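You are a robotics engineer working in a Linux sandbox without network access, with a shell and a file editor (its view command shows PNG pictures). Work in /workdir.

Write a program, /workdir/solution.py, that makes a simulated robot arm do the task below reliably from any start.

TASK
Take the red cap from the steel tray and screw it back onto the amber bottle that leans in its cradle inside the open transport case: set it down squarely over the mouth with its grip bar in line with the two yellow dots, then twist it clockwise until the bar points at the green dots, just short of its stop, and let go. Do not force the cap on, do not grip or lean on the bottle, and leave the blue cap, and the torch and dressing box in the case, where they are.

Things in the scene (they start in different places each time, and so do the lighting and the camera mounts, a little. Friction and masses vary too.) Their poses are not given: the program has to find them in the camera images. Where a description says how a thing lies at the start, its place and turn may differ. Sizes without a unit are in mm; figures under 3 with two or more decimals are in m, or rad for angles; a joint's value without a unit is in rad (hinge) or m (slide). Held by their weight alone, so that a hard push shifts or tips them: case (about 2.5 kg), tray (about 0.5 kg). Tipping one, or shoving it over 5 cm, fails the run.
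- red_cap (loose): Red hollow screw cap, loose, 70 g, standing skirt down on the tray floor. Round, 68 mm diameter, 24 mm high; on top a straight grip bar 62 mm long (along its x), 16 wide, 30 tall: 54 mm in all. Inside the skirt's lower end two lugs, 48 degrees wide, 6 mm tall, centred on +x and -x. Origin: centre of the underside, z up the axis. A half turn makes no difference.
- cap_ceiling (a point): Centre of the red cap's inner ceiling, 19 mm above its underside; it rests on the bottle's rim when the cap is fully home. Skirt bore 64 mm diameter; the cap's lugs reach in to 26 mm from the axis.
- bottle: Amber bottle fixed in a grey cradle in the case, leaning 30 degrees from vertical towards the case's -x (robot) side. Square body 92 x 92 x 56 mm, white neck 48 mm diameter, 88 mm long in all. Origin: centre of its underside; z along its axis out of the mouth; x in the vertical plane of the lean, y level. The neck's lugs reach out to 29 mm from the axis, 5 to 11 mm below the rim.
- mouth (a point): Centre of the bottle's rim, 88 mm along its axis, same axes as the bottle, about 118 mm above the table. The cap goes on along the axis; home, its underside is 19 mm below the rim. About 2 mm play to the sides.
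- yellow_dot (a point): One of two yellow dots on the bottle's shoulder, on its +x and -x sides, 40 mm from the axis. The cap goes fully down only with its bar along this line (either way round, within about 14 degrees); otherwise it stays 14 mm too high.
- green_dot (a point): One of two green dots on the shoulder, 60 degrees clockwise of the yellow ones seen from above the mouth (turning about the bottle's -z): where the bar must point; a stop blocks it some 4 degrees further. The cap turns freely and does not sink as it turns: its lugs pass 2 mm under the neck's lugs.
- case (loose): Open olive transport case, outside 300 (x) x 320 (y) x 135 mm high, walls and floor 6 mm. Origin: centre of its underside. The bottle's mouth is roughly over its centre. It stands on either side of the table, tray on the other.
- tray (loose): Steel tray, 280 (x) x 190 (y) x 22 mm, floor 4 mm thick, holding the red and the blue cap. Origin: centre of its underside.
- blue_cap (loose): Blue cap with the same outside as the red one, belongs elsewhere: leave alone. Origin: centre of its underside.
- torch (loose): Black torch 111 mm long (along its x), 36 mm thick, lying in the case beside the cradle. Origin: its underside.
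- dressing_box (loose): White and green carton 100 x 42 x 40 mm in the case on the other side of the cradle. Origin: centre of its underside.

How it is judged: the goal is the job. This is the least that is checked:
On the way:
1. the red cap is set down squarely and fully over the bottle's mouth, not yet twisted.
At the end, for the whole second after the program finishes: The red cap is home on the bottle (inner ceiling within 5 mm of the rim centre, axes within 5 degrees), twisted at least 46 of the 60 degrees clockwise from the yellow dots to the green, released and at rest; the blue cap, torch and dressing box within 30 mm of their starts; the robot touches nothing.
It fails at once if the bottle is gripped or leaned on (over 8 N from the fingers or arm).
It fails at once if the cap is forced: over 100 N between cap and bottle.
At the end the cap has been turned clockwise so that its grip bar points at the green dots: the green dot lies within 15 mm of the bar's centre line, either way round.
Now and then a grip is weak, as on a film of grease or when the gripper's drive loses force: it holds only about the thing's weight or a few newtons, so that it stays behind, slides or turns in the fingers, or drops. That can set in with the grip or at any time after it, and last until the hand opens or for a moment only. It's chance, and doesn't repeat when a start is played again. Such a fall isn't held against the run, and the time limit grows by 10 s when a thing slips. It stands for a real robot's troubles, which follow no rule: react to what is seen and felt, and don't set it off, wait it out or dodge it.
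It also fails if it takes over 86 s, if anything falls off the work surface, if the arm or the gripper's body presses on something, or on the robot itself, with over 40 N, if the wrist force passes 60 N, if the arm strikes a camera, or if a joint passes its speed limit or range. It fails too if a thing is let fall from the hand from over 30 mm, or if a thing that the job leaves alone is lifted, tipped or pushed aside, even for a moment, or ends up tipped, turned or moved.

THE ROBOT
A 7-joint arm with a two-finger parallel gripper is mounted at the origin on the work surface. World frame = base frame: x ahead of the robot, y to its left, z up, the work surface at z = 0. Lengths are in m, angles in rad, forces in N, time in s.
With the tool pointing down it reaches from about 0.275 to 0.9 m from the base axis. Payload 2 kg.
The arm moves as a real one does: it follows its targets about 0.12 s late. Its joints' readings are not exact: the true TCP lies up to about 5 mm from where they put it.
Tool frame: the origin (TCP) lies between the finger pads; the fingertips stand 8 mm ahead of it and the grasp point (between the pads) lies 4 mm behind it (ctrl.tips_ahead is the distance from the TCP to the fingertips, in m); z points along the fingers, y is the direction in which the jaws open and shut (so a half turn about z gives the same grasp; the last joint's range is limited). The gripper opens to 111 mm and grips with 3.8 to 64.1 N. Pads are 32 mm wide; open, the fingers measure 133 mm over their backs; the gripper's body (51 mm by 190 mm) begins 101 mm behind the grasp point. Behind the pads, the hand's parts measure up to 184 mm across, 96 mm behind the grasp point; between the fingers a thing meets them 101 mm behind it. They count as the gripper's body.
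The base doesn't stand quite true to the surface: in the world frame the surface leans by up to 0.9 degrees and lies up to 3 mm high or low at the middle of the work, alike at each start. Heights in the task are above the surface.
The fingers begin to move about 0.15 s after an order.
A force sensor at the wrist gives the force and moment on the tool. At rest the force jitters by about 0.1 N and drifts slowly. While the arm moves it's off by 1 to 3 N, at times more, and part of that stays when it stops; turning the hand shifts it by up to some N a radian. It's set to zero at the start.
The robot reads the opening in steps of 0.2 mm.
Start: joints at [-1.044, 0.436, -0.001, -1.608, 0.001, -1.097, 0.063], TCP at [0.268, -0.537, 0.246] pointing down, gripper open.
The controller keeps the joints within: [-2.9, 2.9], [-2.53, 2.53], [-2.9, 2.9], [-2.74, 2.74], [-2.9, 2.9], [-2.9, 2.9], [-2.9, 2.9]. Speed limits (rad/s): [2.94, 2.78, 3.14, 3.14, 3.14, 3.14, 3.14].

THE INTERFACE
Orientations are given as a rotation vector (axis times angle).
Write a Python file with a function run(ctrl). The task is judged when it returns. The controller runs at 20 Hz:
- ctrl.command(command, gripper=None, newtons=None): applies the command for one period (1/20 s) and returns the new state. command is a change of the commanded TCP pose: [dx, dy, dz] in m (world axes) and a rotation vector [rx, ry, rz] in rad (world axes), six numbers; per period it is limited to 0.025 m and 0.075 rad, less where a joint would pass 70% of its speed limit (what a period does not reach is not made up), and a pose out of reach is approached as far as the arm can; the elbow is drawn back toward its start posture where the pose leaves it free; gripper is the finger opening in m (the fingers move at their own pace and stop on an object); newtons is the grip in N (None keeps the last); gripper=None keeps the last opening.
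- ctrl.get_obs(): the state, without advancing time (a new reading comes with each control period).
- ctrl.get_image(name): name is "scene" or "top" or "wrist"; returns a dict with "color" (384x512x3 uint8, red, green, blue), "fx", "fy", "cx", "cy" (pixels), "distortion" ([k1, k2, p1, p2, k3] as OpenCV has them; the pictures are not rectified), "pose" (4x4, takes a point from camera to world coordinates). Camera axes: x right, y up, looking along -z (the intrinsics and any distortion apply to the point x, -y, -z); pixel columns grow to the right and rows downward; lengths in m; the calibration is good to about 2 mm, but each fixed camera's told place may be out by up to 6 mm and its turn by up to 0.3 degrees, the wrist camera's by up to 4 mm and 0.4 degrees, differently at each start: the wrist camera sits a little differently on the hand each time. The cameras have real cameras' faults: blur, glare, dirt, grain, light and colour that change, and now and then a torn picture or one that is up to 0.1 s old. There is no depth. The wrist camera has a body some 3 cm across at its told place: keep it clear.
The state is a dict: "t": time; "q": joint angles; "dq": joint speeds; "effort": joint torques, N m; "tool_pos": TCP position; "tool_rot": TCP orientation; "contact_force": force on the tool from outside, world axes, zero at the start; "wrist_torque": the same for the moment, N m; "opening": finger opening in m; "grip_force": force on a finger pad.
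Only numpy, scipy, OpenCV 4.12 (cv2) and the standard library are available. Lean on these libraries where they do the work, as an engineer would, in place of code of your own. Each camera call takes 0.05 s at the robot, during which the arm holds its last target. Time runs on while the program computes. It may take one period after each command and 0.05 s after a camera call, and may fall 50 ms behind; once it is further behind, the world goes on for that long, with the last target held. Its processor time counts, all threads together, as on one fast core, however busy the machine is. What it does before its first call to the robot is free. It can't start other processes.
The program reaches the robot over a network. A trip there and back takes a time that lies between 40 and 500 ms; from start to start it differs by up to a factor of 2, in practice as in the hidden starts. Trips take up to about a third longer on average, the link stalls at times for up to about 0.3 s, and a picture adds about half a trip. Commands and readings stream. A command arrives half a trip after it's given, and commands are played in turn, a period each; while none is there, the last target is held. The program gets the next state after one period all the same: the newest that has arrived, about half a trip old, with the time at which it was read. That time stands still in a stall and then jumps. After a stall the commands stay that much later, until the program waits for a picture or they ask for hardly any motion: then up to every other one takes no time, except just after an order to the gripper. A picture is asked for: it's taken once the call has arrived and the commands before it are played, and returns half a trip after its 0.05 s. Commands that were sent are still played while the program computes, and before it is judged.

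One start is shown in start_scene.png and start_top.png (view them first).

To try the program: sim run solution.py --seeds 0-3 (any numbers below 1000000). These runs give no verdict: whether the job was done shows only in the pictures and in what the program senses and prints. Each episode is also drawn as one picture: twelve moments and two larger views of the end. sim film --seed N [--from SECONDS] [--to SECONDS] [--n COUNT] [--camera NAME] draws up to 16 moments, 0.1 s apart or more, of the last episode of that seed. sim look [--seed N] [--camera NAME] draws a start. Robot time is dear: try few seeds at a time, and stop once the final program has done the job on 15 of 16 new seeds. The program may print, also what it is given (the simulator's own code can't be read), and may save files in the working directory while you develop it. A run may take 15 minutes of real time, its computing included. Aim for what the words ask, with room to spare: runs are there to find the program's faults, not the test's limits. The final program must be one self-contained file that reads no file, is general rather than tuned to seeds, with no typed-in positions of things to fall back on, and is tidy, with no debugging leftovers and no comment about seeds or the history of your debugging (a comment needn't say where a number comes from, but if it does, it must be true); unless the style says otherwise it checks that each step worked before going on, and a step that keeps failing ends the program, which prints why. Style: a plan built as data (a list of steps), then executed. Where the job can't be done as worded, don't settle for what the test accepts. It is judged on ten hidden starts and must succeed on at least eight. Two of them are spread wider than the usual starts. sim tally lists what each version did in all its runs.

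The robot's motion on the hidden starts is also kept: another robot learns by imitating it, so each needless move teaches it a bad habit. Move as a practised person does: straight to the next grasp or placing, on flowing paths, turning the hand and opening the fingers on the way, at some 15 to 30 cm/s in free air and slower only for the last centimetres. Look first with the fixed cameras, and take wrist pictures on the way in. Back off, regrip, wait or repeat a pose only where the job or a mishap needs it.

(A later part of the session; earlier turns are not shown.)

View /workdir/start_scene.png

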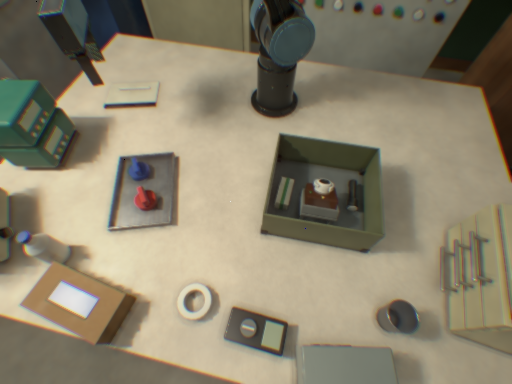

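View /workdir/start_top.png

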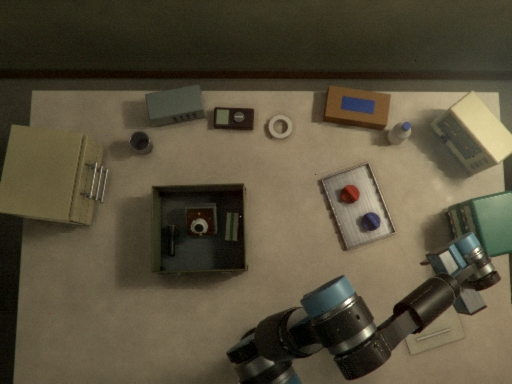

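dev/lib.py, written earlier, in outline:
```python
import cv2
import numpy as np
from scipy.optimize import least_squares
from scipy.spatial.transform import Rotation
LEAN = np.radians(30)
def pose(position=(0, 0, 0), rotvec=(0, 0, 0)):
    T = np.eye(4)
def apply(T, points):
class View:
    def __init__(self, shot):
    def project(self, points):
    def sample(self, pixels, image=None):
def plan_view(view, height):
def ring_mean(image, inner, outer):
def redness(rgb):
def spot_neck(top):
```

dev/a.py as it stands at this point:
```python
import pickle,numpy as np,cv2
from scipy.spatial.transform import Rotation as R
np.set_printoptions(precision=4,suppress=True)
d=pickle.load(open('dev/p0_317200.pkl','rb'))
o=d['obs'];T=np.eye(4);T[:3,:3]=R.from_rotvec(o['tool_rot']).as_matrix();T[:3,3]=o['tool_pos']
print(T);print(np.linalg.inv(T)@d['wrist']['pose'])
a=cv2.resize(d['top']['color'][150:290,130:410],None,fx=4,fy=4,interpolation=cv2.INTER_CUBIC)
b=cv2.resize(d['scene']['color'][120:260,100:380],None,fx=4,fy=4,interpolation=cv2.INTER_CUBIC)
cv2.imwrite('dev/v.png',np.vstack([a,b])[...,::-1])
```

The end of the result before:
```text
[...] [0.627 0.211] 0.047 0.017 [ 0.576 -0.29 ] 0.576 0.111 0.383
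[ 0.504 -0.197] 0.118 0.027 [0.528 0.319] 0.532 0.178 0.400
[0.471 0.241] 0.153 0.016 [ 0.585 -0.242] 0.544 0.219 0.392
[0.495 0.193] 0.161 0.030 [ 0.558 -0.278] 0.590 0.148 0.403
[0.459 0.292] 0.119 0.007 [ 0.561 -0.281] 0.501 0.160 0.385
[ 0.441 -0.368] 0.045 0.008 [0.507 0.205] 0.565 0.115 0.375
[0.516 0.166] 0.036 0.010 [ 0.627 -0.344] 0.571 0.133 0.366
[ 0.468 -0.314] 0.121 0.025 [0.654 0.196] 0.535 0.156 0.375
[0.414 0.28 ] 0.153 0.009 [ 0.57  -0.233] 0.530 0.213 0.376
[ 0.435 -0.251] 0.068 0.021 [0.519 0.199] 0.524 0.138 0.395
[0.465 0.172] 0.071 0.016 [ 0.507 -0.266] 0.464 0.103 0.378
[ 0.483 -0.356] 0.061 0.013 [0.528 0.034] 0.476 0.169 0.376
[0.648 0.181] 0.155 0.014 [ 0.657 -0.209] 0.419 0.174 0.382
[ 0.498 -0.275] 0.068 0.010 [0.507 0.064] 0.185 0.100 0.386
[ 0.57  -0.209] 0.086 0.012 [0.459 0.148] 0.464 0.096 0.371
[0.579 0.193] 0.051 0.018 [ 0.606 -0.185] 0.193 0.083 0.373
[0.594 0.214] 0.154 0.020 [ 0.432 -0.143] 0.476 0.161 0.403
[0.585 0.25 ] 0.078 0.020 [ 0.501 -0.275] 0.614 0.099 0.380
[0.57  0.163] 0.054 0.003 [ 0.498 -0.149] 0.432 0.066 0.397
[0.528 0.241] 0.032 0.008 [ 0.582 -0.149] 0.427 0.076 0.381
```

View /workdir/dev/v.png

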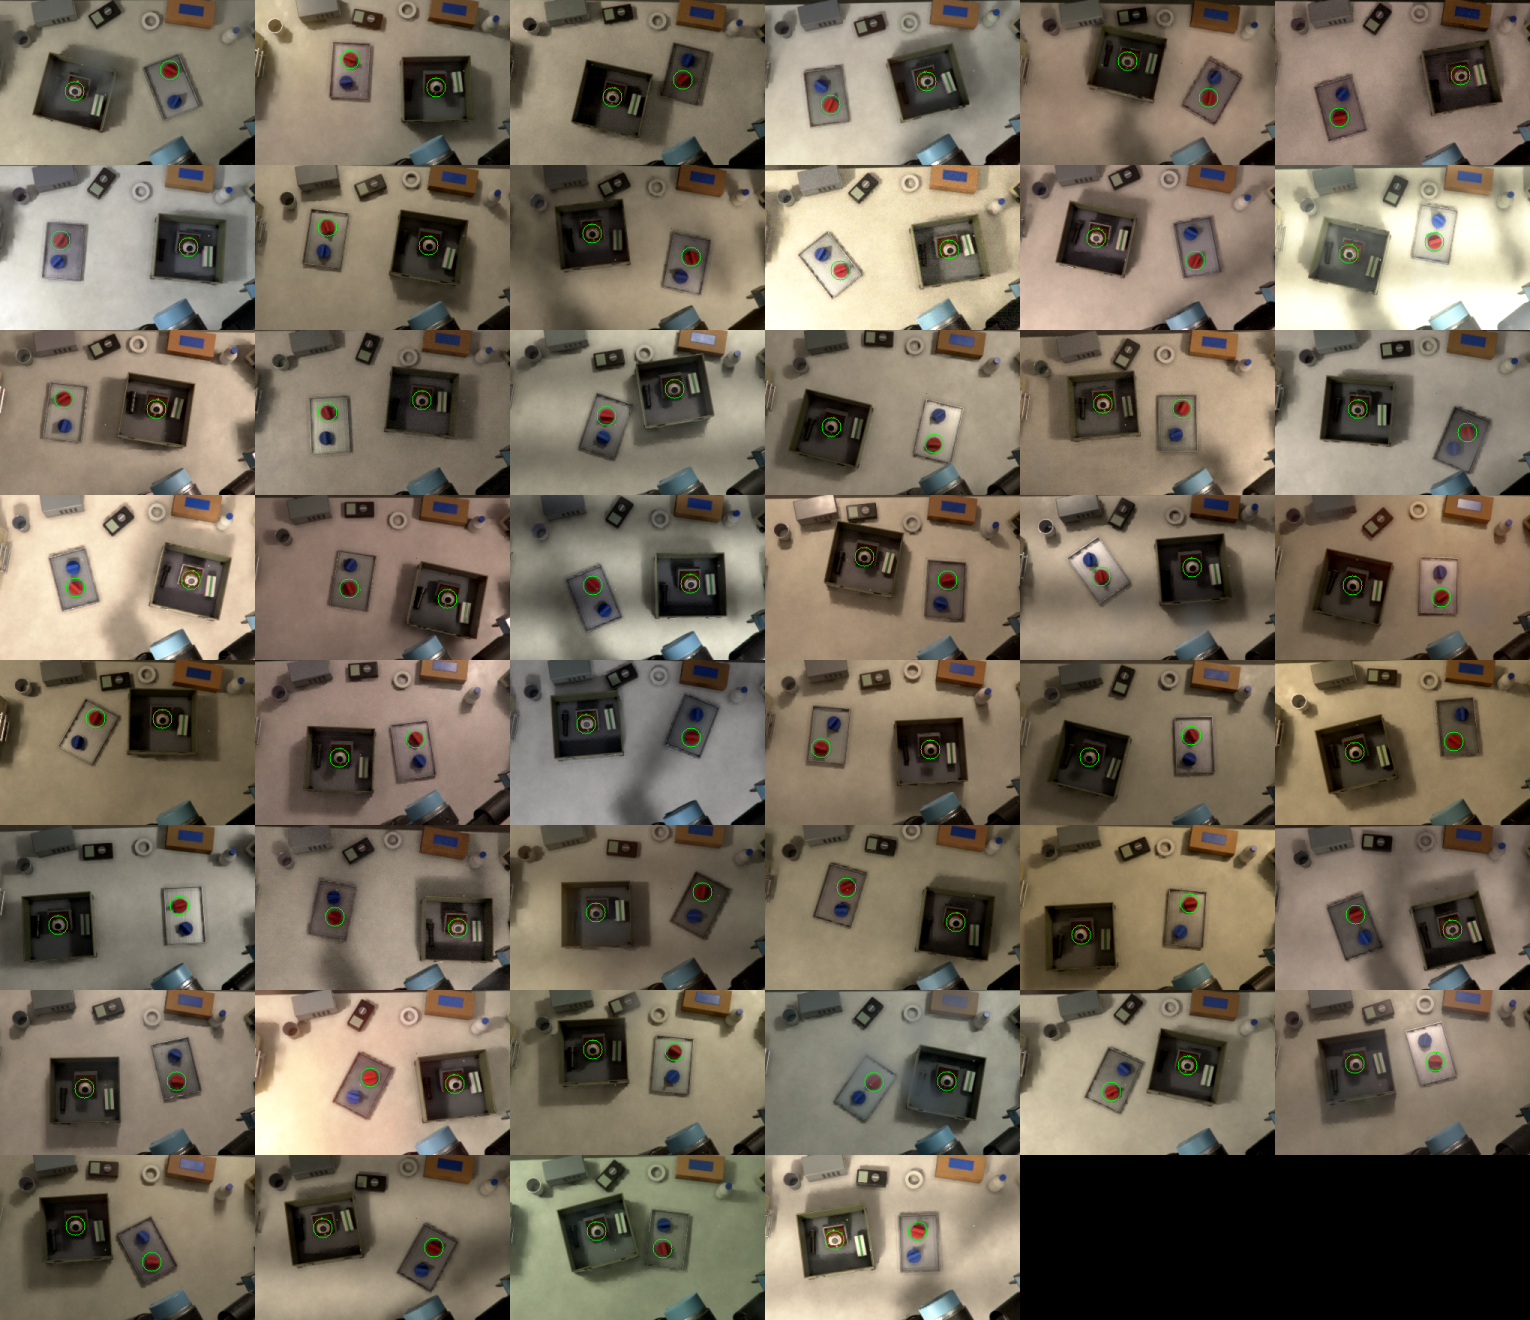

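```bash
cd /workdir; cat >> dev/lib.py <<'E'

def case_yaw(top, neck):
    """The turn of the case: the one at which its four walls give the sharpest outline."""
    grey = np.log(top.rgb.mean(-1) + 10)
    along, out = np.meshgrid(np.linspace(-0.11, 0.11, 23), np.arange(0.12, 0.195, 0.002))
    yaws = np.radians(np.arange(-44, 45, 1.0))
    turn = (yaws[:, None] + np.arange(4) * np.pi / 2)[..., None, None]
    c, s = np.cos(turn), np.sin(turn)
    x, y = neck[0] + c * out - s * along, neck[1] + s * out + c * along
    profile = top.sample(top.project(np.stack([x, y, np.full_like(x, CASE_HEIGHT)], -1)), grey).mean(-1)
    score = (profile[..., 2:] - profile[..., :-2]).max(-1).sum(-1)
    weight = np.maximum(score - (score.max() - 0.25 * np.ptp(score)), 0)
    return float(weight @ yaws / weight.sum())

def bottle_frame(mouth, yaw):
    return pose(mouth, (0, 0, yaw)) @ pose(rotvec=(0, -LEAN, 0))

FLIP = pose(rotvec=(np.pi, 0, 0))
PERIOD=0.05
class Arm:
    def __init__(self, ctrl):
        self.ctrl = ctrl
        self.state = ctrl.get_obs()
        self.target = self.measured()
        self.log=[]
    def measured(self):
        return pose(self.state["tool_pos"], self.state["tool_rot"])
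    def step(self, target=None, gripper=None, newtons=None):
        target = self.target if target is None else target
        turn = Rotation.from_matrix(target[:3, :3] @ self.target[:3, :3].T).as_rotvec()
        self.state = self.ctrl.command(np.r_[target[:3, 3] - self.target[:3, 3], turn], gripper, newtons)
        self.target = target
        self.log.append((target,self.state))
    def hold(self,n,**k):
        for _ in range(n): self.step(**k)
    def move(self, goal, via=(), speed=0.25, **k):
        pts=np.array([self.target[:3,3],*via,goal[:3,3]])
        u=np.linspace(0,1,100)[:,None,None]; c=pts[None]
        while c.shape[1]>1: c=c[:,:-1]*(1-u)+c[:,1:]*u
        c=c[:,0]; s=np.r_[0,np.cumsum(np.linalg.norm(np.diff(c,axis=0),axis=1))]
        R0=self.target[:3,:3]; rv=Rotation.from_matrix(goal[:3,:3]@R0.T).as_rotvec()
        n=int(max(1.5*s[-1]/speed,1.5*np.linalg.norm(rv)/1.2,0.6)/PERIOD)+1
        for i in range(1,n+1):
            f=i/n; f=f*f*(3-2*f)
            T=pose([np.interp(f*s[-1],s,c[:,j]) for j in range(3)],rv*f); T[:3,:3]=T[:3,:3]@R0
            self.step(T,**k); k={}
E
cat > dev/probe2_body.py <<'E'
import pickle,time
def run(ctrl):
    arm=Arm(ctrl); rec={'shots':[]}
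    def snap(n,tag):
        s=ctrl.get_image(n); rec['shots'].append((tag,s,ctrl.get_obs(),arm.target)); return View(s)
    top=snap('top','top'); snap('scene','scene')
    P,sc=spot_neck(top); neck=P.reshape(-1,3)[sc.argmax()]
    P,sc=spot_cap(top); cap=P.reshape(-1,3)[sc.argmax()]
    yaw=case_yaw(top,neck); print(neck,cap,np.degrees(yaw))
    a=np.arctan2(cap[1],cap[0])
    G=pose([cap[0],cap[1],0.13],(0,0,a))@FLIP
    arm.move(G,via=[[cap[0],cap[1],0.3]],gripper=0.06); arm.hold(5); snap('wrist','cap')
    B=bottle_frame(neck,yaw)
    G=B@pose((-0.03,0,0.14))@FLIP
    arm.move(G,via=[[cap[0],cap[1],0.3]]); arm.hold(5); snap('wrist','b1')
    arm.move(B@pose((0,0,0.06))@FLIP); arm.hold(5); snap('wrist','b2')
    rec['log']=arm.log; rec['est']=(neck,cap,yaw)
    pickle.dump(rec,open('/workdir/data/p2_%d.pkl'%(neck[0]*1e3),'wb'))
E
cat dev/lib.py dev/probe2_body.py > dev/probe2.py; sim run dev/probe2.py --seeds 0-2
cat > dev/a.py <<'E'
import sys;sys.path.insert(0,'dev')
from lib import *
import pickle,glob
np.set_printoptions(precision=4,suppress=True,linewidth=150)
rows=[]
for f in sorted(glob.glob('data/p2*')):
    r=pickle.load(open(f,'rb'));rows.append(np.hstack([s['color'] for t,s,o,T in r['shots'][2:]]))
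    for t,s,o,T in r['shots'][2:]:
        M=pose(o['tool_pos'],o['tool_rot']); E=np.linalg.inv(T)@M; C=np.linalg.inv(M)@s['pose']
        print(t,o['t'],E[:3,3]*1e3,np.degrees(Rotation.from_matrix(E[:3,:3]).as_rotvec()),C[:3,3]*1e3,o['q'],o['contact_force'])
cv2.imwrite('dev/v.png',np.vstack(rows)[...,::-1])
E
python3 dev/a.py
```

View /workdir/dev/v.png

```text
seed 0: ran (12.91 s, 0.12 s of it while the program computed)
  peaks (forces smoothed over 0.04 s; joint_speed as a share of its limit): {'wrist_N': 1.09, 'joint_speed': 0.38}
  printed:
    [0.501 0.217 0.118] [ 0.612 -0.233  0.028] -13.884103195095584
seed 1: ran (14.42 s, 0.34 s of it while the program computed)
  peaks (forces smoothed over 0.04 s; joint_speed as a share of its limit): {'wrist_N': 1.27, 'joint_speed': 0.37}
  printed:
    [ 0.537 -0.167  0.118] [0.444 0.295 0.028] 12.430235002542332
seed 2: ran (10.73 s, 0.13 s of it while the program computed)
  peaks (forces smoothed over 0.04 s; joint_speed as a share of its limit): {'wrist_N': 1.23, 'joint_speed': 0.49}
  printed:
    [0.474 0.094 0.118] [ 0.576 -0.251  0.028] -12.009176179334679
seed 0 drawn, picture: /workdir/pics/film_12_0.png
seed 1 drawn, picture: /workdir/pics/film_12_1.png
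seed 2 drawn, picture: /workdir/pics/film_12_2.png
3 run
cap 4.4667 [ 0.2367  0.4111 -1.1045] [-0.0349  0.11   -0.0181] [  83.8443  -12.801  -188.1076] [-0.4398  0.5765  0.1306 -1.6836 -0.0928 -0.8857  0.1392] [0.3418 0.1958 0.3661]
b1 8.0333 [ 0.2416  0.6645 -0.4413] [-0.0121  0.0515  0.0203] [  84.1508  -12.4301 -188.8061] [ 0.3975 -0.1115  0.2848 -2.5931 -0.9038 -0.479   1.6757] [0.0117 0.0082 0.3508]
b2 9.3167 [ 1.1011 -0.3632 -1.4963] [ 0.0927  0.2109 -0.0393] [  83.9278  -11.986  -185.8119] [ 0.3329  0.1293  0.1059 -2.5629 -1.5329 -0.3197  2.1028] [-0.2414 -0.1963 -0.1078]
cap 5.4167 [ 0.2131  0.3048 -0.878 ] [-0.0219  0.0923 -0.0219] [  83.808   -12.7362 -188.333 ] [-0.4022  0.6142  0.1461 -1.6115 -0.1061 -0.922   0.1449] [-0.7215  0.0861 -0.1694]
b1 9.8167 [ 0.8626  0.7338 -0.5312] [-0.032   0.1193  0.0106] [  84.5273  -12.6301 -188.4455] [ 0.89    0.1348  0.0338 -2.3299 -0.8772 -0.65    1.8737] [-0.513  -0.2621 -0.4685]
b2 11.3917 [ 0.5654 -0.5419 -1.3923] [ 0.12    0.134  -0.0618] [  84.1881  -12.4864 -186.585 ] [ 0.8736  0.3192 -0.1469 -2.297  -1.0782 -0.4391  1.9565] [-0.8846 -0.2749 -0.4429]
cap 7.4583 [-0.1984  0.2802 -0.8085] [-0.0219  0.0886 -0.0318] [  84.0149  -12.6817 -188.4819] [ 0.4913  0.4272  0.218  -1.9581 -0.1301 -0.768   0.1969] [0.0532 0.4489 0.2664]
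b1 11.5417 [ 0.9348 -0.0762 -0.4155] [ 0.0643  0.1119 -0.0429] [  84.6198  -13.1296 -188.4556] [-0.4112  0.1624 -0.2296 -2.1425  0.7805 -0.6235 -1.4465] [-0.0902  0.6381  0.3363]
b2 12.975 [ 1.3049  1.1443 -1.5411] [-0.0962  0.2095  0.0144] [  83.9248  -13.028  -187.5341] [-0.4433  0.2999 -0.081  -2.1212  0.8983 -0.4749 -1.4955] [0.2471 0.6517 0.103 ]
```

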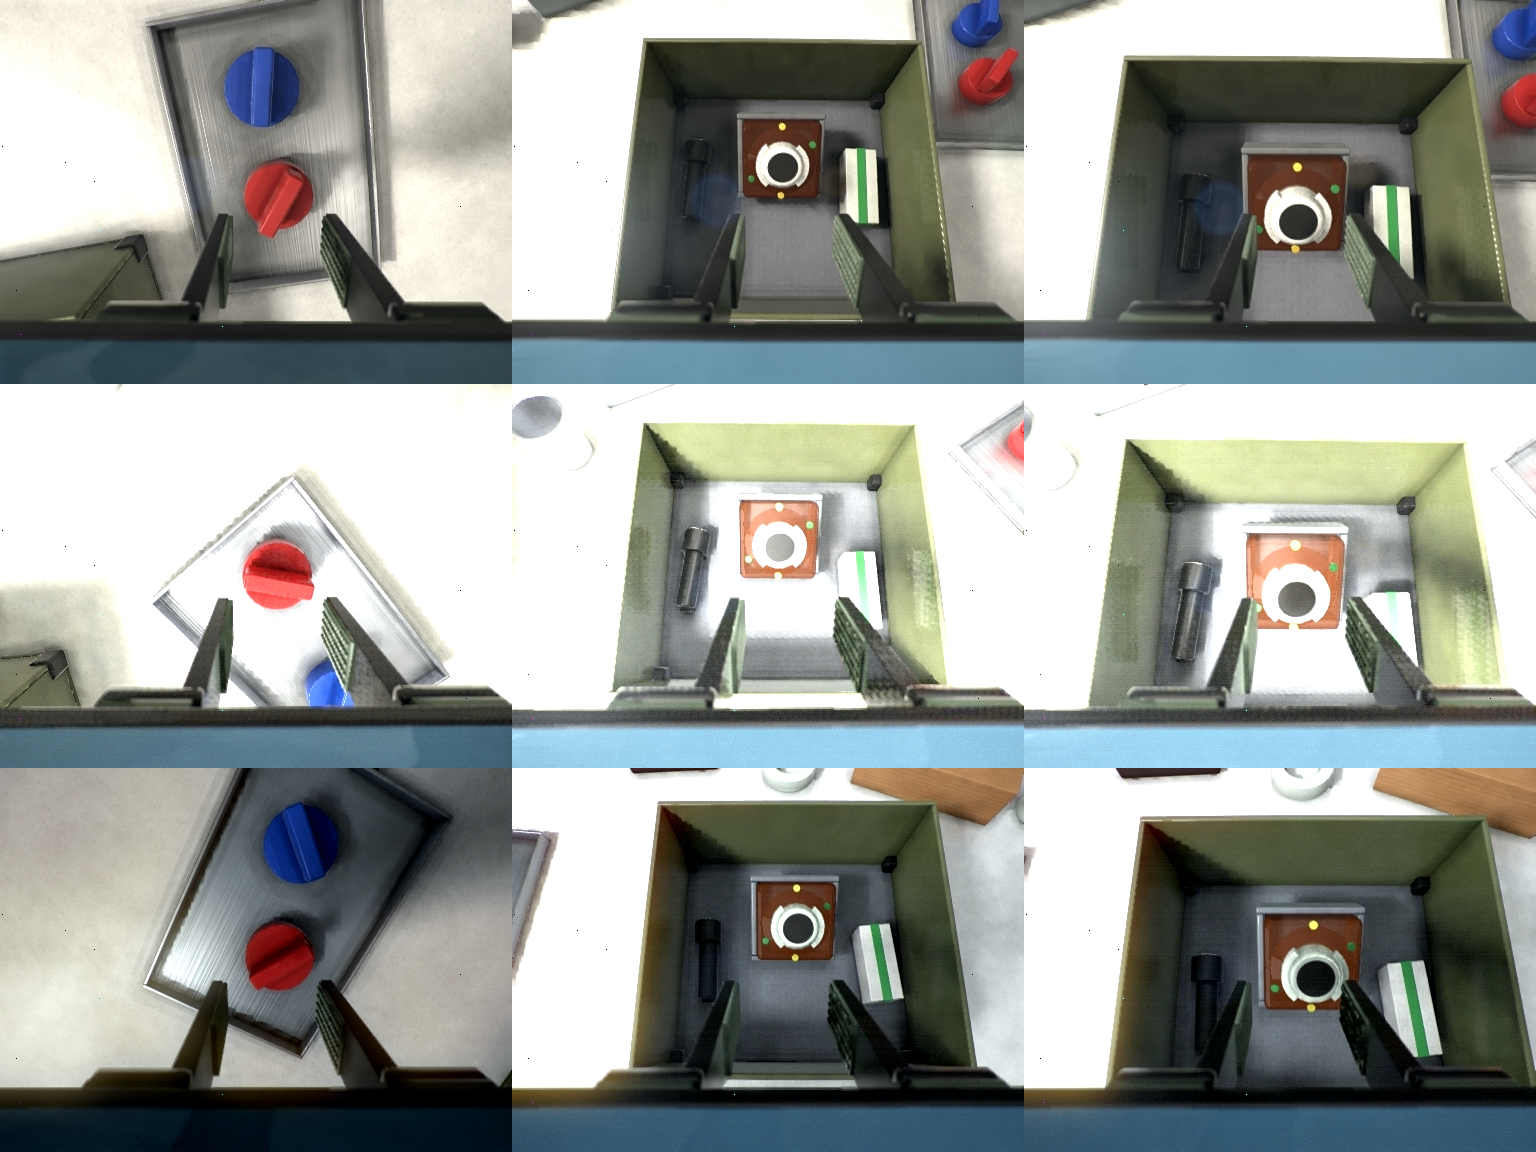

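```bash
cd /workdir; cat > dev/fk.py <<'E'
import sys;sys.path.insert(0,'dev')
from lib import *
import pickle,glob
np.set_printoptions(precision=4,suppress=True,linewidth=150)
Q=[];Ts=[]
for f in sorted(glob.glob('data/p2*')):
    r=pickle.load(open(f,'rb'))
    for T,s in r['log'][::2]: Q.append(s['q']);Ts.append(pose(s['tool_pos'],s['tool_rot']))
Q=np.array(Q);Ts=np.array(Ts)
import itertools
def rots(Q,sg):
    R=[np.tile(np.eye(3),(len(Q),1,1))]
    for j in range(7):
        ax=np.array([0,0,1.]) if j%2==0 else np.array([0,1.,0])
        R.append(R[-1]@Rotation.from_rotvec(Q[:,j:j+1]*ax*sg[j]).as_matrix())
    return R
res=[]
for sg in itertools.product([1,-1],repeat=7):
    R=rots(Q,sg); E=np.swapaxes(R[-1],1,2)@Ts[:,:3,:3]; res.append((E.std(0).sum(),sg,E.mean(0)))
res.sort(key=lambda x:x[0])
for x in res[:3]:print(x)
sg=res[0][1];R=rots(Q,sg)
cols=[(0,2),(1,1),(2,2),(2,0),(3,0),(3,1),(4,2),(4,0),(5,0),(5,1),(6,0),(7,2),(7,0),(7,1),(1,0)]
A=np.stack([R[i][:,:,k].ravel() for i,k in cols],1); x,*_=np.linalg.lstsq(A,Ts[:,:3,3].ravel(),rcond=None)
print(list(zip(cols,x.round(4))),np.std(A@x-Ts[:,:3,3].ravel()))
r=pickle.load(open(sorted(glob.glob('data/p2*'))[0],'rb'))
for T,s in r['log'][::3]: print(round(s['t'],2),T[:3,3],s['tool_pos'],s['q'].round(2),s['contact_force'].round(1))
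E
python3 dev/fk.py
```

View /workdir/pics/film_12_2.png

```text
(np.float64(2.2510435123556232e-15), (1, 1, 1, -1, 1, -1, 1), array([[-1., -0.,  0.],
       [ 0., -1., -0.],
       [ 0.,  0.,  1.]]))
(np.float64(0.908206014685893), (1, 1, -1, -1, 1, -1, 1), array([[-0.9557, -0.1515,  0.0171],
       [ 0.1501, -0.9473,  0.0516],
       [-0.0166,  0.0489,  0.9914]]))
(np.float64(1.0902654603128015), (1, -1, 1, 1, 1, 1, 1), array([[-0.8864, -0.0001, -0.2494],
       [-0.0001, -0.9999, -0.    ],
       [-0.2494, -0.    ,  0.8863]]))
[((0, 2), np.float64(0.3076)), ((1, 1), np.float64(0.09)), ((2, 2), np.float64(0.5282)), ((2, 0), np.float64(0.0)), ((3, 0), np.float64(0.0)), ((3, 1), np.float64(-0.078)), ((4, 2), np.float64(0.4222)), ((4, 0), np.float64(0.0)), ((5, 0), np.float64(0.0)), ((5, 1), np.float64(-0.05)), ((6, 0), np.float64(-0.0)), ((7, 2), np.float64(0.3473)), ((7, 0), np.float64(0.0)), ((7, 1), np.float64(0.0)), ((1, 0), np.float64(-0.0))] 7.342161659185115e-16
0.88 [ 0.2681 -0.5362  0.2458] [ 0.2677 -0.5364  0.2458] [-1.04  0.44 -0.   -1.61  0.   -1.1   0.06] [ 0.1 -0.1  0. ]
1.03 [ 0.2724 -0.5321  0.2466] [ 0.2677 -0.5364  0.2458] [-1.04  0.44 -0.   -1.61  0.   -1.1   0.06] [0.2 0.  0. ]
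1.18 [ 0.2815 -0.5237  0.2481] [ 0.2677 -0.5364  0.2458] [-1.04  0.44 -0.   -1.61  0.   -1.1   0.06] [ 0.1 -0.1 -0.1]
1.34 [ 0.2948 -0.5114  0.2502] [ 0.2697 -0.5345  0.246 ] [-1.04  0.44 -0.   -1.61  0.   -1.1   0.06] [-0.4 -0.6 -0.5]
1.47 [ 0.3117 -0.4957  0.2526] [ 0.2758 -0.529   0.2473] [-1.03  0.43  0.   -1.62 -0.   -1.1   0.07] [ 0.1 -0.5 -0.6]
1.63 [ 0.3318 -0.4772  0.255 ] [ 0.2894 -0.5168  0.25  ] [-1.    0.42  0.01 -1.63 -0.   -1.1   0.07] [-0.2 -0.8 -0.3]
1.78 [ 0.3543 -0.4563  0.2571] [ 0.3054 -0.5023  0.2525] [-0.97  0.41  0.02 -1.64 -0.01 -1.1   0.08] [-0.2 -0.  -0.5]
1.94 [ 0.3789 -0.4335  0.2585] [ 0.3256 -0.4839  0.2551] [-0.94  0.39  0.03 -1.65 -0.01 -1.1   0.09] [-1.2 -0.2 -0.1]
2.08 [ 0.4049 -0.4094  0.2588] [ 0.3461 -0.4649  0.2572] [-0.9   0.38  0.04 -1.66 -0.02 -1.1   0.11] [ 0.  -0.2 -0.1]
2.24 [ 0.4318 -0.3845  0.2576] [ 0.3713 -0.4415  0.259 ] [-0.85  0.37  0.06 -1.67 -0.02 -1.1   0.12] [-0.8  0.1  0.2]
2.37 [ 0.4588 -0.3595  0.2544] [ 0.3925 -0.4218  0.2598] [-0.81  0.37  0.07 -1.67 -0.03 -1.1   0.14] [-0.5  0.3  0.2]
2.54 [ 0.4853 -0.335   0.2484] [ 0.4234 -0.3929  0.2596] [-0.75  0.37  0.09 -1.67 -0.04 -1.1   0.16] [ 0.  -0.3  0.4]
2.68 [ 0.5104 -0.3118  0.2391] [ 0.4479 -0.3684  0.2578] [-0.7   0.37  0.11 -1.67 -0.05 -1.1   0.17] [-0.9 -0.1 -0. ]
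2.82 [ 0.5329 -0.2909  0.2258] [ 0.471  -0.347   0.2539] [-0.66  0.38  0.12 -1.67 -0.05 -1.09  0.19] [-1.1 -0.7 -0.8]
2.99 [ 0.5514 -0.2738  0.2081] [ 0.5004 -0.3199  0.2452] [-0.61  0.4   0.14 -1.66 -0.06 -1.08  0.2 ] [ 0.6 -0.6  0.5]
3.13 [ 0.5645 -0.2617  0.1874] [ 0.523  -0.2993  0.2342] [-0.57  0.42  0.15 -1.65 -0.07 -1.07  0.21] [0.5 0.2 0.7]
3.28 [ 0.5718 -0.2549  0.1665] [ 0.5428 -0.282   0.2184] [-0.53  0.45  0.16 -1.65 -0.08 -1.04  0.21] [ 0.5 -0.1 -0.3]
3.42 [ 0.575  -0.2519  0.1488] [ 0.5587 -0.2684  0.2   ] [-0.5   0.48  0.17 -1.65 -0.09 -1.01  0.21] [ 0.2 -0.2  0.5]
3.58 [ 0.5759 -0.2511  0.1364] [ 0.5693 -0.2578  0.1771] [-0.48  0.51  0.17 -1.66 -0.1  -0.97  0.2 ] [ 0.5 -0.1  0.4]
3.74 [ 0.576  -0.251   0.1304] [ 0.5742 -0.2527  0.1564] [-0.47  0.54  0.16 -1.67 -0.1  -0.94  0.18] [ 0.2 -0.2 -0.1]
3.88 [ 0.576 -0.251  0.13 ] [ 0.5753 -0.252   0.1424] [-0.46  0.56  0.16 -1.68 -0.1  -0.91  0.17] [-0.1  0.3  0.2]
4.03 [ 0.576 -0.251  0.13 ] [ 0.5757 -0.2521  0.1337] [-0.45  0.57  0.15 -1.69 -0.1  -0.89  0.15] [ 0.3 -0.3 -0.7]
4.62 [ 0.576  -0.251   0.1337] [ 0.5761 -0.2513  0.1308] [-0.44  0.58  0.13 -1.68 -0.09 -0.89  0.14] [0.5 0.1 0.5]
4.76 [ 0.5756 -0.2503  0.1442] [ 0.5761 -0.2513  0.1308] [-0.44  0.58  0.13 -1.68 -0.09 -0.89  0.14] [ 0.4 -0.   0.4]
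4.91 [ 0.5742 -0.2476  0.1606] [ 0.576  -0.2515  0.1313] [-0.44  0.58  0.13 -1.68 -0.09 -0.89  0.13] [ 0.4 -0.1 -0.3]
5.05 [ 0.5703 -0.2404  0.1808] [ 0.5762 -0.2515  0.1378] [-0.43  0.57  0.12 -1.68 -0.08 -0.89  0.13] [-0.5 -0.1 -0.7]
5.21 [ 0.5628 -0.2263  0.2018] [ 0.5757 -0.2498  0.1533] [-0.43  0.54  0.12 -1.69 -0.07 -0.89  0.12] [-0.  -0.7 -0.9]
5.36 [ 0.5514 -0.2051  0.2197] [ 0.5727 -0.2449  0.1727] [-0.42  0.5   0.11 -1.7  -0.07 -0.89  0.11] [ 0.2 -0.1 -0.4]
5.52 [ 0.537  -0.1784  0.2327] [ 0.5659 -0.2333  0.1951] [-0.4   0.45  0.1  -1.73 -0.05 -0.89  0.1 ] [-0.7 -0.5  0.4]
5.65 [ 0.5209 -0.1484  0.2412] [ 0.5574 -0.2175  0.2128] [-0.38  0.39  0.09 -1.77 -0.05 -0.87  0.11] [ 0.1 -0.1 -0.4]
5.81 [ 0.5038 -0.1166  0.2458] [ 0.5437 -0.1919  0.2294] [-0.33  0.32  0.08 -1.84 -0.04 -0.84  0.12] [ 0.4 -0.2 -0.6]
5.96 [ 0.4864 -0.084   0.2475] [ 0.5283 -0.1628  0.2401] [-0.28  0.25  0.06 -1.91 -0.04 -0.8   0.15] [-0.7  0.3 -0.2]
6.11 [ 0.469  -0.0517  0.247 ] [ 0.5115 -0.1316  0.2463] [-0.21  0.19  0.05 -1.99 -0.05 -0.74  0.2 ] [ 0.  -0.2  0.3]
6.26 [ 0.4522 -0.0203  0.245 ] [ 0.4941 -0.0993  0.2493] [-0.13  0.13  0.04 -2.08 -0.08 -0.68  0.28] [ 0.1 -1.4  0.4]
6.41 [0.4363 0.0093 0.2418] [ 0.4765 -0.0671  0.2497] [-0.05  0.07  0.04 -2.16 -0.13 -0.63  0.39] [-0.3 -0.2 -0.3]
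6.53 [0.4216 0.0366 0.2382] [ 0.4619 -0.0413  0.2486] [ 0.02  0.02  0.05 -2.23 -0.19 -0.58  0.5 ] [ 1.7 -0.6  0.2]
6.7 [0.4087 0.0608 0.2343] [ 0.4436 -0.0069  0.2457] [ 0.11 -0.03  0.08 -2.32 -0.3  -0.53  0.7 ] [ 0.6  0.5 -0.7]
6.87 [0.3977 0.0813 0.2307] [0.4267 0.0248 0.2418] [ 0.18 -0.07  0.13 -2.4  -0.44 -0.49  0.92] [0.4 0.2 0.9]
6.99 [0.389  0.0973 0.2276] [0.4152 0.0462 0.2387] [ 0.21 -0.1   0.17 -2.46 -0.54 -0.47  1.08] [ 0.  -0.5  0.3]
7.16 [0.3831 0.1083 0.2254] [0.402  0.0709 0.2345] [ 0.25 -0.12  0.24 -2.52 -0.67 -0.46  1.3 ] [ 0.3 -0.   0.6]
7.29 [0.3803 0.1136 0.2243] [0.3935 0.0875 0.2315] [ 0.28 -0.13  0.28 -2.56 -0.76 -0.46  1.44] [-0.4 -0.3  0.5]
7.44 [0.3801 0.114  0.2242] [0.3861 0.1016 0.2287] [ 0.31 -0.13  0.32 -2.58 -0.83 -0.46  1.56] [-0.2 -0.3  0. ]
7.61 [0.3801 0.114  0.2242] [0.3813 0.111  0.2274] [ 0.34 -0.13  0.33 -2.6  -0.88 -0.47  1.64] [ 0.3 -0.4  0.8]
8.18 [0.3902 0.1118 0.2158] [0.38   0.1135 0.2248] [ 0.4  -0.11  0.28 -2.59 -0.9  -0.48  1.68] [ 0.1 -0.3  0.2]
8.32 [0.4124 0.1071 0.1971] [0.3802 0.1132 0.2248] [ 0.4  -0.11  0.28 -2.59 -0.9  -0.48  1.68] [-0.1 -0.   0. ]
8.48 [0.4346 0.1024 0.1784] [0.3868 0.1137 0.2228] [ 0.39 -0.1   0.27 -2.59 -0.95 -0.46  1.71] [-0.5 -0.3  0.9]
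8.63 [0.4447 0.1002 0.17  ] [0.4058 0.1107 0.2081] [ 0.36 -0.03  0.24 -2.59 -1.12 -0.41  1.82] [ 0.1 -0.3  0.1]
8.76 [0.4447 0.1002 0.17  ] [0.4246 0.1046 0.1895] [ 0.33  0.05  0.19 -2.58 -1.31 -0.36  1.95] [ 0.7  0.1 -0.6]
```

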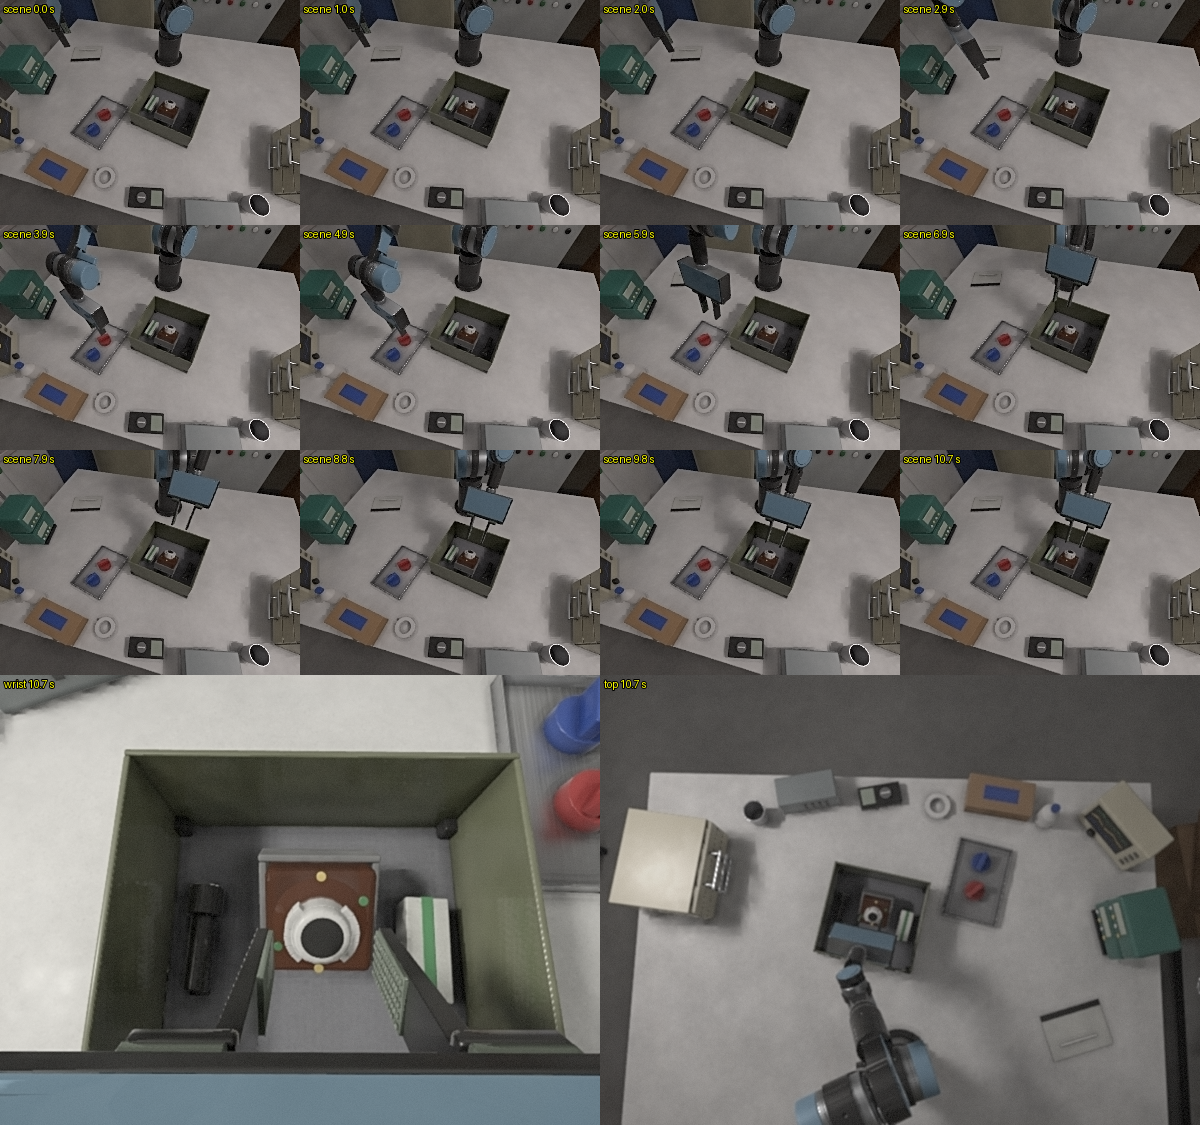

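```bash
cd /workdir; cat > dev/kin.py <<'E'
import sys;sys.path.insert(0,'dev')
from lib import *
AX=np.array([[0,0,1],[0,1,0],[0,0,1],[0,-1,0],[0,0,1],[0,-1,0],[0,0,1.]])
LINK=np.array([[0,.09,.3076],[0,0,.5282],[0,-.078,0],[0,0,.4222],[0,-.05,0],[0,0,0],[0,0,.3473]])
Q0=np.array([-1.044, 0.436, -0.001, -1.608, 0.001, -1.097, 0.063]); LIM=np.array([2.9,2.53,2.9,2.74,2.9,2.9,2.9]); VL=np.array([2.94, 2.78, 3.14, 3.14, 3.14, 3.14, 3.14])
def fk(q):
    R=np.eye(3);p=np.zeros(3);ps=[];ax=[]
    for j in range(7):
        ps.append(p);ax.append(R@AX[j]);R=R@cv2.Rodrigues(AX[j]*q[j])[0];p=p+R@LINK[j]
    T=np.eye(4);T[:3,:3]=R@np.diag([-1,-1,1]);T[:3,3]=p
    ax=np.array(ax);ps=np.array(ps)
    return T,np.vstack([np.cross(ax,p-ps).T,ax.T]),ps
def ikstep(q,G,k=0.05,w=np.ones(7)):
    for it in range(3):
        T,J,_=fk(q); e=np.r_[G[:3,3]-T[:3,3],cv2.Rodrigues(G[:3,:3]@T[:3,:3].T)[0].ravel()]
        Ji=J.T@np.linalg.inv(J@J.T+1e-5*np.eye(6))
        q=q+Ji@e+((np.eye(7)-Ji@J)@(k*w*(Q0-q)) if it==0 else 0)
    return q
if __name__=='__main__':
    import pickle,glob
    np.set_printoptions(precision=2,suppress=True,linewidth=150)
    for w in (np.ones(7),np.array([0,0,1,0,0,0,0]),np.array([0,1,1,1,1,1,0]),np.array([1,1,1,1,0,0,0])):
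      for k in (0.02,0.05,0.1,0.2,0.4):
        err=[]
        for f in sorted(glob.glob('data/p2*')):
            r=pickle.load(open(f,'rb'));q=Q0.copy();qs=[]
            for T,s in r['log']: q=ikstep(q,T,k,w);qs.append(q)
            for t,s,o,T in r['shots'][2:]:
                i=max(i for i,(U,_) in enumerate(r['log']) if U is T); err.append(qs[i]-o['q'])
        print(w,k,np.abs(err).max(0))
E
python3 dev/kin.py
```

```text
[1. 1. 1. 1. 1. 1. 1.] 0.02 [1.5  0.62 1.72 0.18 0.82 0.39 0.4 ]
[1. 1. 1. 1. 1. 1. 1.] 0.05 [1.47 0.6  1.77 0.15 1.64 0.28 1.16]
[1. 1. 1. 1. 1. 1. 1.] 0.1 [1.49 0.63 1.74 0.14 2.03 0.24 1.58]
[1. 1. 1. 1. 1. 1. 1.] 0.2 [1.5  0.64 1.73 0.14 2.19 0.21 1.76]
[1. 1. 1. 1. 1. 1. 1.] 0.4 [1.51 0.65 1.72 0.15 2.23 0.21 1.8 ]
[0 0 1 0 0 0 0] 0.02 [0.27 0.05 0.3  0.06 0.11 0.08 0.12]
[0 0 1 0 0 0 0] 0.05 [0.14 0.03 0.15 0.03 0.06 0.04 0.05]
[0 0 1 0 0 0 0] 0.1 [0.13 0.03 0.14 0.03 0.08 0.03 0.08]
[0 0 1 0 0 0 0] 0.2 [0.21 0.04 0.21 0.05 0.12 0.03 0.11]
[0 0 1 0 0 0 0] 0.4 [0.27 0.05 0.27 0.05 0.13 0.04 0.12]
[0 1 1 1 1 1 0] 0.02 [0.16 0.03 0.18 0.03 0.07 0.04 0.07]
[0 1 1 1 1 1 0] 0.05 [0.13 0.04 0.14 0.03 0.08 0.04 0.07]
[0 1 1 1 1 1 0] 0.1 [0.29 0.1  0.32 0.06 0.24 0.1  0.2 ]
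[0 1 1 1 1 1 0] 0.2 [0.42 0.17 0.46 0.1  0.47 0.14 0.39]
[0 1 1 1 1 1 0] 0.4 [0.51 0.23 0.56 0.14 0.72 0.16 0.61]
[1 1 1 1 0 0 0] 0.02 [0.8  0.15 0.96 0.16 0.28 0.21 0.29]
[1 1 1 1 0 0 0] 0.05 [0.79 0.14 0.94 0.16 0.27 0.22 0.28]
[1 1 1 1 0 0 0] 0.1 [0.78 0.12 0.93 0.16 0.25 0.22 0.28]
[1 1 1 1 0 0 0] 0.2 [0.77 0.11 0.92 0.16 0.25 0.21 0.28]
[1 1 1 1 0 0 0] 0.4 [0.77 0.11 0.91 0.16 0.26 0.21 0.28]
```

```bash
cd /workdir; cat > dev/map.py <<'E'
import sys;sys.path.insert(0,'dev')
from kin import *
import pickle,glob,os
np.set_printoptions(precision=2,suppress=True,linewidth=170)
if not os.path.exists('dev/lay.pkl'):
    ds=[pickle.load(open(f,'rb')) for f in ['dev/p0_317200.pkl']+sorted(glob.glob('data/fix*'))]
    shots=[d['top'] for d in ds]
    for i in range(13,50):
        s=dict(shots[0]); s['color']=cv2.imread('pics/look_%d.png'%i)[...,::-1]; shots.append(s)
    L=[]
    for s in shots:
        v=View(s);P,sc=spot_neck(v); neck=P.reshape(-1,3)[sc.argmax()];P,sc=spot_cap(v); cap=P.reshape(-1,3)[sc.argmax()]
        L.append((neck,case_yaw(v,neck),cap))
    pickle.dump(L,open('dev/lay.pkl','wb'))
L=pickle.load(open('dev/lay.pkl','rb'))
W=np.array([0,0,1,0,0,0,0])
def go(q,G,n=40):
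    T=fk(q)[0]; rv=Rotation.from_matrix(G[:3,:3]@T[:3,:3].T).as_rotvec();qs=[]
    for f in np.linspace(0,1,n+1)[1:]:
        U=pose(T[:3,3]+(G[:3,3]-T[:3,3])*f,rv*f);U[:3,:3]=U[:3,:3]@T[:3,:3]; q=ikstep(q,U,.07,W);qs.append(q)
    return q,np.array(qs)
if __name__=='__main__':
  for neck,yaw,cap in sorted(L,key=lambda l:l[0][0]):
    q,_=go(Q0,pose(cap+[0,0,.1],(0,0,np.arctan2(cap[1],cap[0])))@FLIP)
    B=bottle_frame(neck,yaw)
    q1,_=go(q,B@pose((-0.02,0,0.13))@FLIP,60); q2,_=go(q1,B@pose((0,0,0.02))@FLIP,60)
    print(neck[:2],'%5.1f'%np.degrees(yaw),q1[2:],q2[2:])
E
python3 dev/map.py
```

```text
[0.41 0.28]   3.1 [ 0.22 -2.49 -0.94 -0.57  1.84] [-0.04 -2.47 -1.64 -0.34  2.34]
[ 0.44 -0.25]  13.7 [-0.11 -2.15  0.75 -0.79 -1.75] [ 0.04 -2.19  0.95 -0.54 -1.86]
[ 0.44 -0.32] -12.9 [-0.1  -2.24  0.72 -0.49 -1.23] [ 0.07 -2.21  1.02 -0.29 -1.5 ]
[ 0.44 -0.37]  -1.9 [-0.07 -2.07  0.75 -0.7  -1.55] [ 0.04 -2.07  0.9  -0.49 -1.65]
[0.46 0.29]   4.0 [ 0.12 -2.41 -0.97 -0.51  1.75] [-0.05 -2.38 -1.61 -0.3   2.23]
[0.47 0.17]   0.8 [ 0.23 -2.57 -0.97 -0.39  1.59] [ 0.05 -2.53 -2.11 -0.25  2.49]
[0.47 0.17]  -2.8 [ 0.07 -2.52 -0.99 -0.45  1.68] [-0.   -2.51 -1.96 -0.27  2.44]
[ 0.47 -0.31]  -9.0 [-0.03 -2.2   0.71 -0.51 -1.25] [ 0.07 -2.16  0.96 -0.31 -1.46]
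[0.47 0.24] -14.3 [ 0.03 -2.32 -0.86 -0.68  1.93] [-0.07 -2.33 -1.26 -0.44  2.2 ]
[0.47 0.09] -12.0 [ 0.06 -2.55 -0.98 -0.47  1.7 ] [-0.   -2.54 -1.99 -0.28  2.48]
[0.47 0.26] -13.9 [ 0.2  -2.32 -0.88 -0.71  1.96] [-0.04 -2.31 -1.23 -0.46  2.18]
[ 0.48 -0.36]   6.0 [ 0.05 -2.    0.69 -0.73 -1.56] [ 0.05 -1.98  0.84 -0.55 -1.65]
[0.5  0.19]  13.8 [ 0.15 -2.53 -0.83 -0.22  1.1 ] [ 0.25 -2.49 -2.5  -0.16  2.55]
[ 0.5  -0.27] -11.9 [ 0.   -2.25  0.59 -0.38 -0.94] [ 0.11 -2.19  0.87 -0.2  -1.2 ]
[0.5  0.22] -13.9 [-0.06 -2.3  -0.88 -0.61  1.84] [-0.09 -2.32 -1.33 -0.39  2.16]
[ 0.5  -0.25]   2.6 [ 0.01 -2.18  0.72 -0.56 -1.35] [ 0.06 -2.14  0.95 -0.37 -1.54]
[0.5  0.21] -12.8 [ 0.09 -2.36 -0.92 -0.6   1.84] [-0.07 -2.34 -1.4  -0.37  2.18]
[ 0.5 -0.2]   2.5 [-0.09 -2.24  0.72 -0.5  -1.25] [ 0.07 -2.21  1.02 -0.3  -1.51]
[ 0.51 -0.27]   0.4 [-0.02 -2.16  0.72 -0.56 -1.33] [ 0.06 -2.12  0.93 -0.36 -1.5 ]
[0.51 0.22] -13.5 [-0.06 -2.29 -0.88 -0.6   1.82] [-0.09 -2.3  -1.32 -0.38  2.14]
[0.52 0.17]   0.9 [-0.1  -2.45 -0.98 -0.34  1.48] [ 0.04 -2.43 -2.09 -0.21  2.39]
[ 0.53 -0.3 ]  -6.5 [ 0.02 -2.13  0.66 -0.48 -1.14] [ 0.07 -2.07  0.85 -0.31 -1.3 ]
[ 0.53 -0.32] -13.5 [ 0.02 -2.16  0.57 -0.39 -0.91] [ 0.09 -2.09  0.75 -0.22 -1.07]
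[ 0.53 -0.29]   8.9 [-0.01 -2.03  0.72 -0.68 -1.49] [ 0.04 -2.01  0.86 -0.49 -1.58]
[0.53 0.24]   8.6 [-0.16 -2.36 -0.9  -0.3   1.36] [-0.   -2.35 -1.99 -0.17  2.28]
[ 0.54 -0.17]  12.4 [-0.04 -2.16  0.74 -0.58 -1.38] [ 0.06 -2.14  0.96 -0.38 -1.55]
[ 0.55 -0.21]  -8.0 [ 0.04 -2.24  0.47 -0.33 -0.71] [ 0.12 -2.16  0.68 -0.14 -0.91]
[ 0.56 -0.16] -10.1 [-0.03 -2.31  0.16 -0.23 -0.21] [ 0.06 -2.25  0.23 -0.03 -0.28]
[0.56 0.18]  -5.3 [ 0.01 -2.35 -0.96 -0.42  1.58] [-0.08 -2.31 -1.66 -0.23  2.14]
[ 0.57 -0.21] -12.6 [ 0.02 -2.25  0.23 -0.26 -0.33] [ 0.08 -2.17  0.31 -0.07 -0.41]
[0.57 0.16]  14.4 [-0.04 -2.34 -0.38 -0.19  0.5 ] [-0.2  -2.25 -0.47  0.05  0.6 ]
[ 0.58 -0.3 ]  11.1 [ 0.02 -1.92  0.68 -0.7  -1.44] [ 0.04 -1.89  0.79 -0.53 -1.49]
[0.58 0.18]   4.8 [-0.24 -2.3  -0.74 -0.25  1.12] [-0.49 -2.21 -0.95  0.08  1.33]
[0.58 0.19]   9.3 [-0.24 -2.29 -0.62 -0.22  0.92] [-0.39 -2.2  -0.76  0.05  1.07]
[0.59 0.21] -11.8 [-0.08 -2.19 -0.86 -0.52  1.64] [-0.1  -2.17 -1.23 -0.33  1.92]
[ 0.59 -0.23]   4.2 [ 0.09 -2.09  0.63 -0.5  -1.15] [ 0.07 -2.02  0.8  -0.34 -1.28]
[0.59 0.25]   8.7 [-0.14 -2.25 -0.77 -0.29  1.17] [-0.4  -2.15 -1.1   0.01  1.49]
[ 0.59 -0.21]  -6.9 [ 0.08 -2.18  0.38 -0.32 -0.6 ] [ 0.09 -2.09  0.52 -0.15 -0.73]
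[0.59 0.21]   4.2 [-0.12 -2.26 -0.81 -0.3   1.24] [-0.44 -2.16 -1.21  0.03  1.62]
[0.6  0.18]   8.0 [-0.16 -2.27 -0.63 -0.23  0.92] [-0.34 -2.18 -0.79  0.04  1.08]
[0.63 0.21]   4.4 [-0.23 -2.16 -0.61 -0.28  1.01] [-0.28 -2.09 -0.86 -0.06  1.24]
[0.64 0.11] -11.2 [-0.26 -2.17 -0.73 -0.34  1.27] [-0.29 -2.13 -1.16 -0.11  1.65]
[0.64 0.09] -11.9 [-0.22 -2.19 -0.75 -0.34  1.27] [-0.3  -2.13 -1.19 -0.1   1.66]
[ 0.65 -0.2 ]   8.6 [ 0.16 -2.01  0.54 -0.5  -1.04] [ 0.07 -1.91  0.69 -0.36 -1.15]
[ 0.65 -0.19]  -2.0 [ 0.14 -2.09  0.35 -0.35 -0.61] [ 0.08 -1.98  0.48 -0.21 -0.71]
[0.65 0.18]   2.2 [-0.27 -2.12 -0.5  -0.27  0.88] [-0.26 -2.06 -0.72 -0.08  1.08]
```

```bash
cd /workdir; cat > dev/map2.py <<'E'
import sys;sys.path.insert(0,'dev')
from map import *
ex=[(np.array([x,y,.118]),np.radians(a),np.array([.55,-np.sign(y)*.25,.03])) for x in (.38,.53,.70) for y in (-.38,-.08,.06,.33) for a in (-22,22)]
for p in (15,20,25):
 for name,LL in (('seen',L[::2]),('wide',ex)):
  Q=[]
  for neck,yaw,cap in LL:
    H=pose((0,0,.027))@pose(rotvec=(0,np.radians(p),0))@FLIP
    q,_=go(Q0,pose(cap+[0,0,.1],(0,0,np.arctan2(cap[1],cap[0])))@H,20)
    B=bottle_frame(neck,yaw)
    q1,_=go(q,B@pose((-0.02,0,0.09))@H,40); q2,_=go(q1,B@H,40); q3,_=go(q2,B@pose(rotvec=(0,0,-1.05))@H,25)
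    Q.append([q1,q2,q3])
  Q=np.array(Q); print(p,name)
  for i in range(3): print('  ',Q[:,i,3:].min(0),Q[:,i,3:].max(0))
  print('   dq',np.abs(Q[:,1]-Q[:,0]).max(0),np.abs(Q[:,2]-Q[:,1]).max(0))
print(sorted(round(float(max(np.abs((pose(n,(0,0,y))[:3,:3].T@(c-n))[:2])-CASE_HALF)),3) for n,y,c in L))
E
python3 dev/map2.py
```

```text
15 seen
   [-2.33 -0.39 -0.72 -0.77] [-1.84  0.24 -0.58  1.36]
   [-2.29 -0.44 -0.63 -0.72] [-1.75  0.25 -0.39  1.31]
   [-2.4  -0.23 -0.78 -0.23] [-1.68  0.68 -0.06  2.12]
   dq [0.09 0.24 0.21 0.09 0.08 0.2  0.06] [0.28 0.07 0.38 0.14 0.69 0.44 0.81]
15 wide
   [-2.5  -0.42 -1.01 -1.62] [-1.38  0.34 -0.57  1.82]
   [-2.5  -0.54 -0.93 -1.56] [-1.31  0.38 -0.3   1.73]
   [-2.59 -0.6  -1.21 -0.74] [-1.11  0.92  0.08  2.96]
   dq [0.19 0.29 0.27 0.14 0.24 0.29 0.09] [0.5  0.15 0.6  0.2  1.21 0.47 1.23]
20 seen
   [-2.25 -0.25 -0.82 -0.66] [-1.77  0.15 -0.68  1.2 ]
   [-2.2  -0.25 -0.73 -0.59] [-1.69  0.14 -0.51  1.11]
   [-2.35  0.11 -0.9  -0.19] [-1.61  0.69 -0.1   1.7 ]
   dq [0.07 0.23 0.18 0.1  0.03 0.18 0.09] [0.35 0.09 0.18 0.21 0.88 0.51 0.59]
20 wide
   [-2.44 -0.29 -1.07 -1.5 ] [-1.33  0.23 -0.67  1.67]
   [-2.42 -0.29 -1.   -1.4 ] [-1.25  0.24 -0.43  1.55]
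   [-2.56 -0.3  -1.34 -0.67] [-1.    0.95 -0.1   2.63]
   dq [0.19 0.27 0.23 0.15 0.1  0.25 0.12] [0.55 0.18 0.59 0.29 1.07 0.57 1.08]
25 seen
   [-2.18 -0.13 -0.92 -0.58] [-1.7   0.08 -0.78  1.06]
   [-2.13 -0.12 -0.85 -0.5 ] [-1.62  0.06 -0.62  0.95]
   [-2.31  0.49 -1.02 -0.16] [-1.53  0.86 -0.14  1.22]
   dq [0.06 0.22 0.16 0.11 0.03 0.16 0.11] [0.38 0.12 0.12 0.28 0.95 0.55 0.42]
25 wide
   [-2.38 -0.17 -1.14 -1.37] [-1.27  0.13 -0.76  1.52]
   [-2.35 -0.15 -1.08 -1.26] [-1.19  0.12 -0.55  1.37]
   [-2.51  0.   -1.47 -0.61] [-0.88  1.06 -0.04  2.26]
   dq [0.19 0.26 0.21 0.16 0.06 0.22 0.15] [0.48 0.21 0.5  0.37 1.17 0.66 0.89]
[0.124, 0.156, 0.156, 0.164, 0.174, 0.174, 0.184, 0.194, 0.215, 0.216, 0.217, 0.223, 0.23, 0.234, 0.244, 0.25, 0.251, 0.257, 0.257, 0.26, 0.27, 0.279, 0.279, 0.28, 0.286, 0.299, 0.299, 0.303, 0.311, 0.312, 0.318, 0.324, 0.334, 0.336, 0.346, 0.352, 0.354, 0.357, 0.361, 0.363, 0.366, 0.373, 0.415, 0.419, 0.437, 0.449]
```

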